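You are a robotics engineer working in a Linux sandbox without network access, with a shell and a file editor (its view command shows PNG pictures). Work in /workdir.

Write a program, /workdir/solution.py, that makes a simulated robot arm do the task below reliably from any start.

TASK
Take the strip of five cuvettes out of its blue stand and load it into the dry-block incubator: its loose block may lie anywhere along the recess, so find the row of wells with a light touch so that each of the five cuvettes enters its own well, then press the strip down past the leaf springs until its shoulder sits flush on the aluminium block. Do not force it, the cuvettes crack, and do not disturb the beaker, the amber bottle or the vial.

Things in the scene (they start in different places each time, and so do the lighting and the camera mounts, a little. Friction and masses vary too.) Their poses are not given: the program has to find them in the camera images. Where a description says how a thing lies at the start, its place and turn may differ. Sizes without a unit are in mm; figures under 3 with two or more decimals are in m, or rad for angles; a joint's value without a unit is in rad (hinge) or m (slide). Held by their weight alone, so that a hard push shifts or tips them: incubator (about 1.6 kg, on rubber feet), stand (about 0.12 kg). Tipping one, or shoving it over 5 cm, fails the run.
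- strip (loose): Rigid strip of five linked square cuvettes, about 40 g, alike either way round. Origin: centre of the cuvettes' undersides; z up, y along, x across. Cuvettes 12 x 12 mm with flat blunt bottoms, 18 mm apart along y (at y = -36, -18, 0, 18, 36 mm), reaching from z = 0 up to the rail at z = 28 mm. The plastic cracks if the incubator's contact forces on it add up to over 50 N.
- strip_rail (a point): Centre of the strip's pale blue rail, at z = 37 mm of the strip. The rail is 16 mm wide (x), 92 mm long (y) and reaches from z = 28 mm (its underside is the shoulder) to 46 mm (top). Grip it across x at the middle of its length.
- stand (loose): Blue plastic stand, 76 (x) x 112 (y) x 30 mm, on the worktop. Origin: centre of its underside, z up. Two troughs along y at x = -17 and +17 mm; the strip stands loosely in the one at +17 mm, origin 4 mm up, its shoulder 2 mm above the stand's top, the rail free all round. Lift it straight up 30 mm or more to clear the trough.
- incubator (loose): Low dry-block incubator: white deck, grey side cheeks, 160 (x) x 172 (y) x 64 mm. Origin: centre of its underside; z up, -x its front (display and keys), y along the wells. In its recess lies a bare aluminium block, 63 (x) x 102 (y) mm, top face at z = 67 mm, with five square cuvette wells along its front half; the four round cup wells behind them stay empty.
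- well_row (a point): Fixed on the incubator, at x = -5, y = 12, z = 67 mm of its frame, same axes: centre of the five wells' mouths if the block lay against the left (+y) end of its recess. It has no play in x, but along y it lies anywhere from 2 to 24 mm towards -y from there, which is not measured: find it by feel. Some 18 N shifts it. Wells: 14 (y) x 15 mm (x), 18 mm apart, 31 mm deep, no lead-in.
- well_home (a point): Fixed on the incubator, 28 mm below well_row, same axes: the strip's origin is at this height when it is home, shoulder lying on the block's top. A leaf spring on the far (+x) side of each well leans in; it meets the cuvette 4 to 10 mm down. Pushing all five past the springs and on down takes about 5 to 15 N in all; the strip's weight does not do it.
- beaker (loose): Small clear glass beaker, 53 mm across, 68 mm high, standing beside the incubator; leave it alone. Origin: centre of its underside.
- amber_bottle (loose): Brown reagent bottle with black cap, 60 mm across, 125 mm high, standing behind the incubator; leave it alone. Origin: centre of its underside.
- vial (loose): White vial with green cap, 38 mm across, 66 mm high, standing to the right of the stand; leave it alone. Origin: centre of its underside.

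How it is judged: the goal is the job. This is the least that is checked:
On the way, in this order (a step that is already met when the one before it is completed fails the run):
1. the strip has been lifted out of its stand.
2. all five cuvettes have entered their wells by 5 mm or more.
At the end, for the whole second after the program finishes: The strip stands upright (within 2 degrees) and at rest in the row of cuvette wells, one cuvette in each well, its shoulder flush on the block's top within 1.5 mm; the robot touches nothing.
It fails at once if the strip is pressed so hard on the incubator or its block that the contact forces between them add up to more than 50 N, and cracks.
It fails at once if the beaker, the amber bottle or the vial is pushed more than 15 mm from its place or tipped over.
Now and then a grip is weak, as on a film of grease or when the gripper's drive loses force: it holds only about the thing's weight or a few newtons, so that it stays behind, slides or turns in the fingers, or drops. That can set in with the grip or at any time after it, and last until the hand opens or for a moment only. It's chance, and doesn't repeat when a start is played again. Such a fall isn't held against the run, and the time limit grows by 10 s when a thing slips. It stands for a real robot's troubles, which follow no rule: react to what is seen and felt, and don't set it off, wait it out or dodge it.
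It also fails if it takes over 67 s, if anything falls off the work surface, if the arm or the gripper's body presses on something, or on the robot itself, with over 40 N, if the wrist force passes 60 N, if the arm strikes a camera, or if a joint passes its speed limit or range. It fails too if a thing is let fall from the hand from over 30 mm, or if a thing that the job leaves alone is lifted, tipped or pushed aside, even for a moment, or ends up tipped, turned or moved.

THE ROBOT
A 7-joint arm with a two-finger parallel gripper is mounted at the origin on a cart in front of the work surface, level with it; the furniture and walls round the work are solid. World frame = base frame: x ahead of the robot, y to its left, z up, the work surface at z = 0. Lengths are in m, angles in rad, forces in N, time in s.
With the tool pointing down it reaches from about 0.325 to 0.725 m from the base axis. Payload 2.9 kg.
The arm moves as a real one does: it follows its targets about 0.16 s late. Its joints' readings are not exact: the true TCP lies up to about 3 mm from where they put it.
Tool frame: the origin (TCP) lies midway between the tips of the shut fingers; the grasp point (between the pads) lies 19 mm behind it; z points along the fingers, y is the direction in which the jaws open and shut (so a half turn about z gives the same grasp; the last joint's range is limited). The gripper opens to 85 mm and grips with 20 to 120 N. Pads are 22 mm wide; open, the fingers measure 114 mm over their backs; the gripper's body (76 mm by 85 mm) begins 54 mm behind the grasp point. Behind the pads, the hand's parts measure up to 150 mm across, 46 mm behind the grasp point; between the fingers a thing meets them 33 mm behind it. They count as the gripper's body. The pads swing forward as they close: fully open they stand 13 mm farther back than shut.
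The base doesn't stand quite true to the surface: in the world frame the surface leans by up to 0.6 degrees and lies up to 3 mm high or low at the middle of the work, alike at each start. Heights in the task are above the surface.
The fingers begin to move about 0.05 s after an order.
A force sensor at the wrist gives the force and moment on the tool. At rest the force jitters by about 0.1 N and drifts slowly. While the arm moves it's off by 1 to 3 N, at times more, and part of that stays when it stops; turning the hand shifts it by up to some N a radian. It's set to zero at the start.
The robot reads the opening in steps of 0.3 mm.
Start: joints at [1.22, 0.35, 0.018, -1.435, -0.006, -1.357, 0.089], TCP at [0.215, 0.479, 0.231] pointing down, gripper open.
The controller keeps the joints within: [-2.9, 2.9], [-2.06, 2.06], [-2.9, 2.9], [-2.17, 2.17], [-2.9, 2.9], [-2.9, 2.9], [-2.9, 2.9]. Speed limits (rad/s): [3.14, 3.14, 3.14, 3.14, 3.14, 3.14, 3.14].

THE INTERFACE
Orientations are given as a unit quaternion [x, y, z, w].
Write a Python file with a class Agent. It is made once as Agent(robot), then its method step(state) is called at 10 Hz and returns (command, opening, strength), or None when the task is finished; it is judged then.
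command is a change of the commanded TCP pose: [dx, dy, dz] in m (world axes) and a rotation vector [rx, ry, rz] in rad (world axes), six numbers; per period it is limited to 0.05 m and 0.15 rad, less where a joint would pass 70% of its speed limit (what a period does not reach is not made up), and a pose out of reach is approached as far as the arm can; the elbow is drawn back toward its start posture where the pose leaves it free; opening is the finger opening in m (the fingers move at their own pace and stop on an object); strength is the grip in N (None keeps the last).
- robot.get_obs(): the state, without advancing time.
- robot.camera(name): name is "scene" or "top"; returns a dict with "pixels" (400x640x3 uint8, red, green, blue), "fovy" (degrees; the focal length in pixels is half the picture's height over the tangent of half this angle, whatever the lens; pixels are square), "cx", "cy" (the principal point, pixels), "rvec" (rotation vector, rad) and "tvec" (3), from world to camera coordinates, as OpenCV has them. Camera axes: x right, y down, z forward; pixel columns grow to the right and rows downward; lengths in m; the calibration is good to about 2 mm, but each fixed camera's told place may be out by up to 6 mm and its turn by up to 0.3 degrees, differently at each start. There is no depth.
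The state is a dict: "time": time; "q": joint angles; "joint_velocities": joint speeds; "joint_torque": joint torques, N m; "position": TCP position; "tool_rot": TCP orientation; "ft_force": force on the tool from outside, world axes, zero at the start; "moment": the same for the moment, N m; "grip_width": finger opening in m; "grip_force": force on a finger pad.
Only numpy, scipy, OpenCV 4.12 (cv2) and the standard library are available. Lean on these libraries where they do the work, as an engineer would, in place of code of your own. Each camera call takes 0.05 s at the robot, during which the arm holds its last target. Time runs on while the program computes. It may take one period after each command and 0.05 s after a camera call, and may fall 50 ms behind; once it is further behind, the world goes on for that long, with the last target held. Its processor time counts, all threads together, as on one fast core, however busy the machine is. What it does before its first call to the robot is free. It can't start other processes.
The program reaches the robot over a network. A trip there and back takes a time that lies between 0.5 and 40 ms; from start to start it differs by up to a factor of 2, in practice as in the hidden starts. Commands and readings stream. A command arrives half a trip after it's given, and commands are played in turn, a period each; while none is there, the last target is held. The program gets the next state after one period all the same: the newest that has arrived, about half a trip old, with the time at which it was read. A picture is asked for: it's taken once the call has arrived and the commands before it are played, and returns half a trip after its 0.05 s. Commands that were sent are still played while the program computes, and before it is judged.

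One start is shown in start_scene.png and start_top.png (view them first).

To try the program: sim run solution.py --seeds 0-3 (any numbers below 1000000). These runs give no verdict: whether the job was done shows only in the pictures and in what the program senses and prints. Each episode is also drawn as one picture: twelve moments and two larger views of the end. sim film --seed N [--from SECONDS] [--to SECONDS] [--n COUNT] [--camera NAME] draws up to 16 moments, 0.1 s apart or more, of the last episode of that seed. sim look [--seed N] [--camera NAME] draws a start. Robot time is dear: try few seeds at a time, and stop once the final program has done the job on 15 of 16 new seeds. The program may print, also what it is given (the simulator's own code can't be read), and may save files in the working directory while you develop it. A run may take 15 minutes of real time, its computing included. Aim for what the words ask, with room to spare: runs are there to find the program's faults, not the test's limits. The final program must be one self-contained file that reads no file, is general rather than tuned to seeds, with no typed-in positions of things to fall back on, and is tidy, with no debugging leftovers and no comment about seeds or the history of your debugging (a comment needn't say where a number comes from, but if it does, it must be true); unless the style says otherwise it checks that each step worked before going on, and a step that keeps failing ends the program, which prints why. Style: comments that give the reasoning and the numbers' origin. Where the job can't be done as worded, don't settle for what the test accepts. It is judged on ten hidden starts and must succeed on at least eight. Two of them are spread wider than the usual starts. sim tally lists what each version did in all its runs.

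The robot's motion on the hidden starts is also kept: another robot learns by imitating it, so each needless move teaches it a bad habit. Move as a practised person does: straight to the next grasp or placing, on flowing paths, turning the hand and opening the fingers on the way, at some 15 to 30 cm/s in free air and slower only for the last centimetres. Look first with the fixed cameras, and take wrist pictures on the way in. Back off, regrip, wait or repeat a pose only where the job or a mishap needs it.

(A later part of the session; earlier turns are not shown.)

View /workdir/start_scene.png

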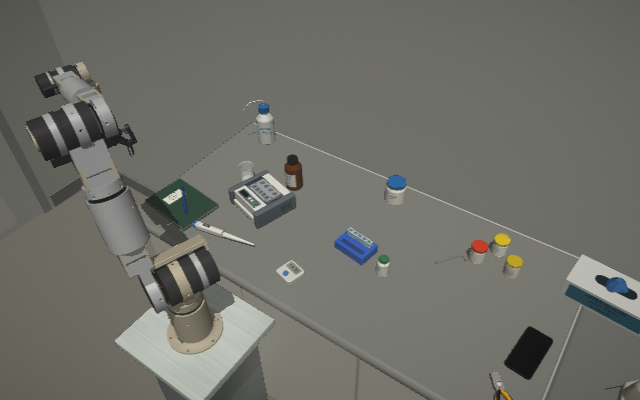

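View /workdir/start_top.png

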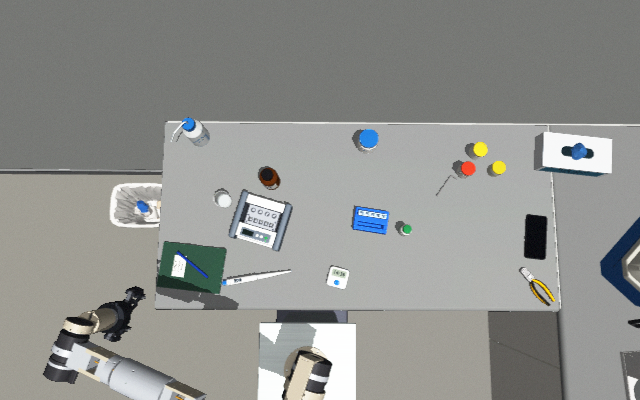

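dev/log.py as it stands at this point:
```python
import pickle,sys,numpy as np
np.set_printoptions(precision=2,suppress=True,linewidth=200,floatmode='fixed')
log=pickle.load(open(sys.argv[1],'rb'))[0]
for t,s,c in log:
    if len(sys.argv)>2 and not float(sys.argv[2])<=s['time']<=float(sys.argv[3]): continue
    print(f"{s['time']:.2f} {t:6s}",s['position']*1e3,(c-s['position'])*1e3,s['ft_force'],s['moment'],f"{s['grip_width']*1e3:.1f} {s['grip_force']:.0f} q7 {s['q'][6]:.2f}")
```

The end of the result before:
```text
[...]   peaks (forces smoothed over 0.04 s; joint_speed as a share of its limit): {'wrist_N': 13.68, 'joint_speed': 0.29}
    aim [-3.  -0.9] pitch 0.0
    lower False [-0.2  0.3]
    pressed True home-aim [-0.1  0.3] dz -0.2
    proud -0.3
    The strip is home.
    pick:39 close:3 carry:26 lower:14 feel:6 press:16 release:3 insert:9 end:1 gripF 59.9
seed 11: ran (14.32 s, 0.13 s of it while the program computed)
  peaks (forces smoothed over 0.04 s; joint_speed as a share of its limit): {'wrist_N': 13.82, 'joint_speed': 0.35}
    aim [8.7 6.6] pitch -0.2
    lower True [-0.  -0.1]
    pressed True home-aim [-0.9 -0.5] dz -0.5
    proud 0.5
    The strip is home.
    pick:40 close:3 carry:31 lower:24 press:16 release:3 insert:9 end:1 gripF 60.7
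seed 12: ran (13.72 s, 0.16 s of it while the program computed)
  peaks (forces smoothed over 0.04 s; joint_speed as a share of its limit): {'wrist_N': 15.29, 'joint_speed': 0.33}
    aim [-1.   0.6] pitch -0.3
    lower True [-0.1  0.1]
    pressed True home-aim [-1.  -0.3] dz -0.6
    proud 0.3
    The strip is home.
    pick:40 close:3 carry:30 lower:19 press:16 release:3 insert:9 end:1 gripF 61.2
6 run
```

View /workdir/pics/film_28_11.png

```bash
cd /workdir; ls pics; python3 dev/log.py data/c11.pkl 4 14 | cut -c1-130
```

```text
The path /workdir/pics/film_28_11.png does not exist. Please provide a valid path.
```

```text
film_16_0.png
film_16_1.png
film_20_0.png
film_20_1.png
film_20_2.png
film_20_3.png
film_26_5.png
film_26_6.png
film_26_7.png
film_26_8.png
film_26_9.png
film_32_10.png
film_32_11.png
film_32_12.png
film_32_4.png
film_32_6.png
film_32_9.png
4.07 pick   [ 525.43 -238.64   52.97] [ -0.93   3.06 -14.97] [ 0.02 -0.64 -0.60] [-0.00 -0.00  0.01] 45.1 0 q7 -2.31
4.17 pick   [ 525.31 -236.80   44.79] [-0.81  1.21 -6.79] [-0.02 -0.14 -0.54] [0.02 0.01 0.00] 45.1 0 q7 -2.31
4.27 close  [ 525.07 -236.31   41.16] [-0.57  0.72 -3.16] [ 0.01  0.06 -0.19] [-0.01  0.00 -0.00] 45.1 0 q7 -2.30
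4.37 close  [ 524.94 -236.01   39.68] [-0.44  0.42 -1.68] [ 0.37 -0.16  0.08] [ 0.01  0.00 -0.01] 42.5 0 q7 -2.30
4.47 close  [ 525.00 -235.69   38.78] [-0.50  0.11 -0.78] [0.99 0.34 0.79] [ 0.05 -0.10 -0.01] 27.9 0 q7 -2.29
4.57 carry  [ 524.99 -235.26   38.35] [-0.49 -0.32  2.40] [-0.20 -0.23  0.91] [-0.02  0.04 -0.00] 14.3 62 q7 -2.29
4.67 carry  [ 525.09 -235.27   38.20] [-0.58 -0.31 10.51] [ 0.27  0.37 10.28] [ 0.07  0.01 -0.01] 14.3 62 q7 -2.29
4.77 carry  [ 525.15 -235.23   38.25] [-0.65 -0.36 23.82] [ 0.08 -0.08  6.64] [-0.02  0.06 -0.00] 14.3 62 q7 -2.28
4.87 carry  [ 523.91 -234.76   39.92] [ 0.59 -0.83 40.86] [ 0.71  0.03 -1.04] [ 0.04 -0.06  0.00] 14.3 61 q7 -2.28
4.97 carry  [ 520.58 -234.48   48.56] [ 4.02 -0.31 51.98] [-0.10 -0.65 -1.34] [ 0.02 -0.00  0.01] 14.3 61 q7 -2.28
5.07 carry  [ 521.38 -235.01   64.67] [ 3.81  4.83 50.66] [-0.91 -0.14  0.02] [-0.01  0.00  0.00] 14.3 61 q7 -2.28
5.17 carry  [ 522.15 -234.82   82.79] [ 4.11 12.95 42.72] [ 0.32 -0.09  0.10] [-0.03 -0.01 -0.02] 14.3 61 q7 -2.27
5.27 carry  [ 522.52 -232.98   99.55] [ 5.32 23.48 32.41] [ 0.57 -0.56  0.54] [-0.01 -0.02 -0.01] 14.3 61 q7 -2.26
5.37 carry  [ 523.00 -228.63  113.31] [ 7.07 36.43 21.16] [-0.16 -0.38  0.22] [-0.05  0.02 -0.01] 14.3 61 q7 -2.25
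5.47 carry  [ 525.19 -218.92  123.77] [ 7.76 49.21 10.72] [-0.05 -0.38 -0.52] [-0.04 -0.00  0.00] 14.3 61 q7 -2.23
5.57 carry  [ 529.49 -205.28  131.39] [ 6.91 62.49  3.10] [ 0.20 -0.38 -0.11] [-0.03  0.02  0.01] 14.3 61 q7 -2.19
5.67 carry  [ 533.65 -187.03  135.31] [ 6.26 71.62 -0.82] [-0.16 -0.94 -1.06] [-0.04 -0.01 -0.00] 14.3 61 q7 -2.13
5.77 carry  [ 536.02 -163.36  136.14] [ 7.40 75.33 -1.65] [-0.40 -1.83 -0.55] [-0.01 -0.01 -0.00] 14.3 61 q7 -2.06
5.87 carry  [ 539.10 -137.12  136.46] [ 7.83 76.48 -1.97] [ 0.41 -0.85  0.35] [-0.01  0.01  0.00] 14.3 61 q7 -1.98
5.97 carry  [ 542.73 -110.03  136.58] [ 7.72 76.78 -2.10] [-0.27 -0.42 -0.79] [-0.00 -0.00 -0.01] 14.3 61 q7 -1.89
6.07 carry  [546.27 -82.74 136.62] [ 7.69 76.86 -2.13] [-0.08 -0.18  0.41] [-0.01  0.01 -0.01] 14.3 61 q7 -1.79
6.17 carry  [549.60 -55.33 136.56] [ 7.87 76.85 -2.07] [-0.01 -0.29 -0.29] [-0.00  0.01 -0.00] 14.3 61 q7 -1.69
6.27 carry  [551.75 -27.95 136.51] [ 9.22 76.85 -2.02] [ 0.28 -0.27 -0.62] [-0.01 -0.00  0.01] 14.3 61 q7 -1.59
6.37 carry  [554.13  -0.78 138.05] [10.36 77.07 -3.56] [-0.20 -0.82 -0.06] [ 0.00 -0.01 -0.01] 14.3 61 q7 -1.49
6.47 carry  [557.72  26.56 138.60] [10.28 77.10 -4.11] [-0.74 -0.01 -1.42] [-0.00 -0.00  0.01] 14.3 61 q7 -1.39
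6.57 carry  [561.25  53.84 138.76] [10.26 77.21 -4.27] [-0.27 -0.38 -0.27] [-0.00  0.01  0.02] 14.3 61 q7 -1.29
6.67 carry  [564.79  81.13 138.84] [10.23 77.31 -4.35] [-0.36  0.21 -0.54] [ 0.01  0.02 -0.01] 14.3 61 q7 -1.20
6.77 carry  [568.33 108.41 138.91] [ 9.87 74.80 -4.42] [ 0.02  0.46 -0.35] [0.01 0.01 0.01] 14.3 61 q7 -1.11
6.87 carry  [571.84 135.69 138.97] [ 8.85 66.99 -4.48] [ 0.35  0.26 -0.52] [ 0.02  0.01 -0.00] 14.3 61 q7 -1.03
6.97 carry  [575.01 162.11 139.02] [ 7.49 54.68 -5.26] [ 1.47 -0.64 -0.18] [ 0.01 -0.01 -0.00] 14.3 61 q7 -0.97
7.07 carry  [577.02 187.01 138.97] [ 6.55 38.14 -9.50] [ 0.03  0.19 -0.30] [ 0.02 -0.01 -0.00] 14.3 61 q7 -0.92
7.17 carry  [577.94 208.90 138.42] [  6.12  19.99 -16.28] [-1.04  1.72 -0.12] [0.13 0.04 0.01] 14.3 61 q7 -0.88
7.27 carry  [580.73 219.70 135.60] [  3.38   9.65 -18.11] [ 0.73  0.84 -0.13] [ 0.03 -0.02  0.00] 14.3 61 q7 -0.86
7.37 carry  [581.42 225.78 129.22] [  2.69   3.57 -12.73] [-0.27  0.39 -1.14] [ 0.01  0.02 -0.00] 14.3 61 q7 -0.85
7.47 carry  [582.71 228.13 123.15] [ 1.40  1.22 -7.66] [-0.13 -0.16 -0.61] [ 0.01 -0.01 -0.01] 14.3 61 q7 -0.84
7.57 carry  [584.10 229.44 120.16] [ 0.01 -0.09 -5.67] [-0.18 -0.19 -0.28] [ 0.00 -0.00 -0.02] 14.3 61 q7 -0.84
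7.67 lower  [585.11 230.39 118.84] [ 1.56 -0.06 -6.15] [ 0.02  0.10 -0.15] [ 0.00  0.02 -0.01] 14.3 61 q7 -0.84
7.84 lower  [585.32 230.38 116.67] [ 3.26  0.69 -5.79] [-0.02 -0.13 -0.13] [-0.00  0.03 -0.01] 14.3 61 q7 -0.84
7.94 lower  [585.45 230.13 114.41] [ 4.58  1.49 -3.72] [-0.41  0.14 -0.15] [0.01 0.01 0.00] 14.3 61 q7 -0.84
8.04 lower  [585.28 229.73 110.99] [ 5.82  2.30 -0.50] [-0.12 -0.32 -0.49] [ 0.01 -0.01  0.01] 14.3 61 q7 -0.84
8.14 lower  [586.64 229.97 109.74] [5.27 2.37 0.55] [ 0.42 -0.14 -0.62] [ 0.00  0.01 -0.00] 14.3 61 q7 -0.84
8.24 lower  [589.29 230.60 110.03] [ 3.38  2.02 -1.55] [-0.08 -0.39 -0.15] [ 0.01 -0.00  0.01] 14.3 61 q7 -0.83
8.34 lower  [591.27 230.91 110.10] [ 2.15  2.00 -3.41] [ 0.03 -0.40 -0.12] [ 0.00 -0.01 -0.01] 14.3 61 q7 -0.83
8.44 lower  [592.47 230.77 109.41] [ 1.70  2.43 -4.52] [-0.30 -0.40 -0.24] [-0.00  0.00  0.01] 14.3 61 q7 -0.83
8.54 lower  [593.11 230.36 108.01] [ 1.23  2.91 -4.92] [-0.17 -0.36 -0.53] [-0.00  0.01  0.00] 14.3 61 q7 -0.83
8.64 lower  [593.85 229.86 106.36] [ 0.50  3.40 -4.08] [-0.07  0.04 -0.29] [-0.01 -0.01 -0.00] 14.3 61 q7 -0.83
8.74 lower  [594.33 231.22 104.78] [ 0.01  2.04 -3.29] [-0.40  0.14 -0.38] [0.02 0.00 0.00] 14.3 61 q7 -0.83
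8.84 lower  [594.86 232.25 103.90] [-0.51  1.01 -3.21] [-0.29 -0.24 -0.06] [0.01 0.01 0.02] 14.3 61 q7 -0.83
8.94 lower  [595.42 232.87 103.41] [-1.08  0.39 -3.52] [-0.19 -0.35 -0.16] [ 0.00 -0.00 -0.01] 14.3 61 q7 -0.83
9.04 lower  [595.87 233.60 103.02] [-1.53 -0.33 -3.41] [-0.35 -0.52 -0.08] [-0.00  0.00  0.01] 14.3 61 q7 -0.83
9.14 lower  [596.14 234.30 102.59] [-1.80 -1.03 -3.18] [ 0.24 -0.40  0.09] [ 0.01 -0.01 -0.01] 14.3 61 q7 -0.83
9.24 lower  [595.34 234.17 101.36] [-1.00 -0.91 -2.15] [-0.15 -0.38 -0.12] [ 0.01  0.02 -0.01] 14.3 61 q7 -0.83
9.34 lower  [594.90 233.83 100.56] [-0.56 -0.57 -1.56] [-0.02  0.08 -0.17] [ 0.00 -0.00  0.01] 14.3 61 q7 -0.83
9.44 lower  [594.63 233.60 100.03] [-0.29 -0.34 -1.82] [-0.15  0.06  0.09] [ 0.00  0.00 -0.01] 14.3 61 q7 -0.83
9.54 lower  [594.52 233.45  99.65] [-0.18 -0.19 -2.06] [-0.13 -0.07 -0.24] [0.02 0.00 0.00] 14.3 61 q7 -0.82
9.64 lower  [594.45 233.36  99.19] [-0.11 -0.09 -2.00] [ 0.06 -0.00 -0.09] [ 0.00 -0.01 -0.01] 14.3 61 q7 -0.82
9.74 lower  [594.45 233.31  98.62] [-0.11 -0.04 -2.00] [-0.05  0.24  0.04] [ 0.02 -0.02  0.02] 14.3 61 q7 -0.82
9.84 lower  [594.30 233.24  97.80] [ 0.04  0.02 -1.98] [-0.14  0.02 -0.04] [-0.01  0.01 -0.01] 14.3 61 q7 -0.82
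9.94 lower  [594.29 233.21  97.26] [ 0.05  0.05 -2.00] [-0.37 -0.02  0.28] [ 0.01 -0.00  0.00] 14.3 61 q7 -0.82
10.04 lower  [594.29 233.26  96.61] [ 0.05  0.01 -2.00] [-0.32  0.25  0.11] [ 0.01 -0.01  0.00] 14.3 61 q7 -0.82
10.14 press  [594.28 233.20  96.00] [ 0.05  0.06 -3.56] [-0.10  0.12  0.20] [ 0.01 -0.01  0.01] 14.3 61 q7 -0.82
10.24 press  [594.30 233.25  95.31] [ 0.03  0.01 -5.02] [ 0.09 -0.04  0.32] [ 0.01 -0.02  0.00] 14.3 61 q7 -0.82
10.34 press  [594.27 233.29  93.97] [ 0.06 -0.04 -5.86] [-0.10  0.06  0.05] [ 0.01  0.05 -0.01] 14.3 61 q7 -0.82
10.44 press  [593.57 233.21  92.04] [ 0.70  0.07 -6.06] [-0.71  0.55  0.50] [ 0.04  0.15 -0.03] 14.3 61 q7 -0.82
10.54 press  [593.11 233.76  89.98] [ 1.03 -0.48 -6.07] [-1.58  0.03  1.18] [ 0.01  0.41 -0.10] 14.3 61 q7 -0.82
10.64 press  [593.24 234.55  88.43] [ 0.73 -1.33 -6.29] [-2.16 -0.69  4.17] [-0.13  0.45 -0.15] 14.3 61 q7 -0.82
10.74 press  [593.44 235.12  86.58] [ 0.39 -1.96 -6.13] [-1.79 -0.63  4.94] [-0.08  0.45 -0.18] 14.3 61 q7 -0.82
10.84 press  [593.48 235.04  84.73] [ 0.15 -1.93 -5.74] [-2.45 -0.46  7.32] [ 0.01  0.56 -0.16] 14.3 62 q7 -0.82
10.94 press  [593.40 235.09  83.33] [ 0.16 -2.11 -6.28] [-0.84 -1.53  2.41] [-0.17  0.27 -0.23] 14.3 61 q7 -0.82
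11.04 press  [593.42 234.69  80.55] [ 0.08 -1.69 -5.42] [-0.69  0.30  2.73] [ 0.20  0.23 -0.23] 14.3 61 q7 -0.82
11.14 press  [593.34 234.36  78.67] [ 0.12 -1.33 -5.52] [-0.61  0.47  1.93] [ 0.16  0.18 -0.24] 14.3 61 q7 -0.82
11.24 press  [593.27 233.93  76.75] [ 0.16 -0.89 -5.60] [-0.33  0.19  1.90] [ 0.19  0.18 -0.23] 14.3 61 q7 -0.82
11.34 press  [593.24 233.49  74.81] [ 0.14 -0.42 -4.63] [-0.45  0.42  2.23] [ 0.17  0.22 -0.22] 14.3 61 q7 -0.82
11.44 press  [593.23 233.23  72.88] [ 0.08 -0.16 -3.73] [-0.99  0.30  1.61] [ 0.16  0.21 -0.22] 14.3 61 q7 -0.82
11.54 press  [593.23 233.07  71.41] [ 0.02  0.02 -3.27] [-0.78  0.26  1.76] [ 0.15  0.24 -0.21] 14.3 61 q7 -0.82
11.64 press  [593.27 233.04  71.06] [-0.19  0.02 -3.36] [-2.04 -0.26  7.49] [ 0.04  0.58 -0.24] 14.3 62 q7 -0.82
11.74 release [593.33 233.07  71.00] [-0.25 -0.01  2.00] [-3.02 -0.72 11.13] [-0.04  0.81 -0.21] 14.3 62 q7 -0.82
11.84 release [593.35 233.08  70.94] [-0.27 -0.02  2.06] [-3.53 -1.08 13.42] [-0.08  0.92 -0.21] 14.3 62 q7 -0.82
11.94 release [593.51 233.10  70.57] [-0.43 -0.03  2.43] [ 0.67 -0.50  1.31] [-0.05 -0.06  0.02] 16.6 0 q7 -0.82
12.04 insert [594.13 233.37  70.58] [-1.05 -0.31  4.63] [0.38 0.03 1.88] [-0.01 -0.03 -0.00] 31.2 0 q7 -0.82
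12.14 insert [593.14 232.55  70.42] [-0.07  0.52 11.35] [ 0.37 -0.11  1.58] [ 0.01 -0.02  0.00] 44.5 0 q7 -0.82
12.24 insert [591.93 231.61  70.16] [ 1.15  1.45 22.54] [ 0.26 -0.11  0.68] [ 0.03 -0.01  0.01] 45.1 0 q7 -0.82
12.34 insert [590.53 230.42  72.50] [ 2.55  2.64 35.50] [-0.47 -0.40 -1.01] [0.01 0.02 0.00] 45.1 0 q7 -0.82
12.44 insert [591.97 230.14  82.36] [ 1.11  2.92 40.94] [ 0.11  0.29 -0.20] [-0.00 -0.02 -0.01] 45.1 0 q7 -0.82
12.54 insert [593.23 229.91  96.12] [-0.15  3.15 38.11] [-0.09 -1.12  0.69] [-0.02 -0.02 -0.01] 45.1 0 q7 -0.82
12.64 insert [593.42 231.66 111.35] [-0.34  1.40 29.44] [-0.37 -0.33  0.26] [0.01 0.01 0.00] 45.1 0 q7 -0.82
12.74 insert [593.48 232.45 124.74] [-0.40  0.61 18.26] [ 0.12 -0.12  0.28] [-0.01 -0.00 -0.01] 45.1 0 q7 -0.81
12.84 insert [593.29 233.04 134.32] [-0.21  0.02  8.68] [-0.08  0.27  0.33] [0.02 0.00 0.01] 45.1 0 q7 -0.81
12.94 end    [593.08 233.28 139.73] [ 0.00 -0.22  3.27] [-0.29 -0.03  0.31] [-0.00  0.01 -0.00] 45.1 0 q7 -0.81
```

View /workdir/pics/film_32_11.png

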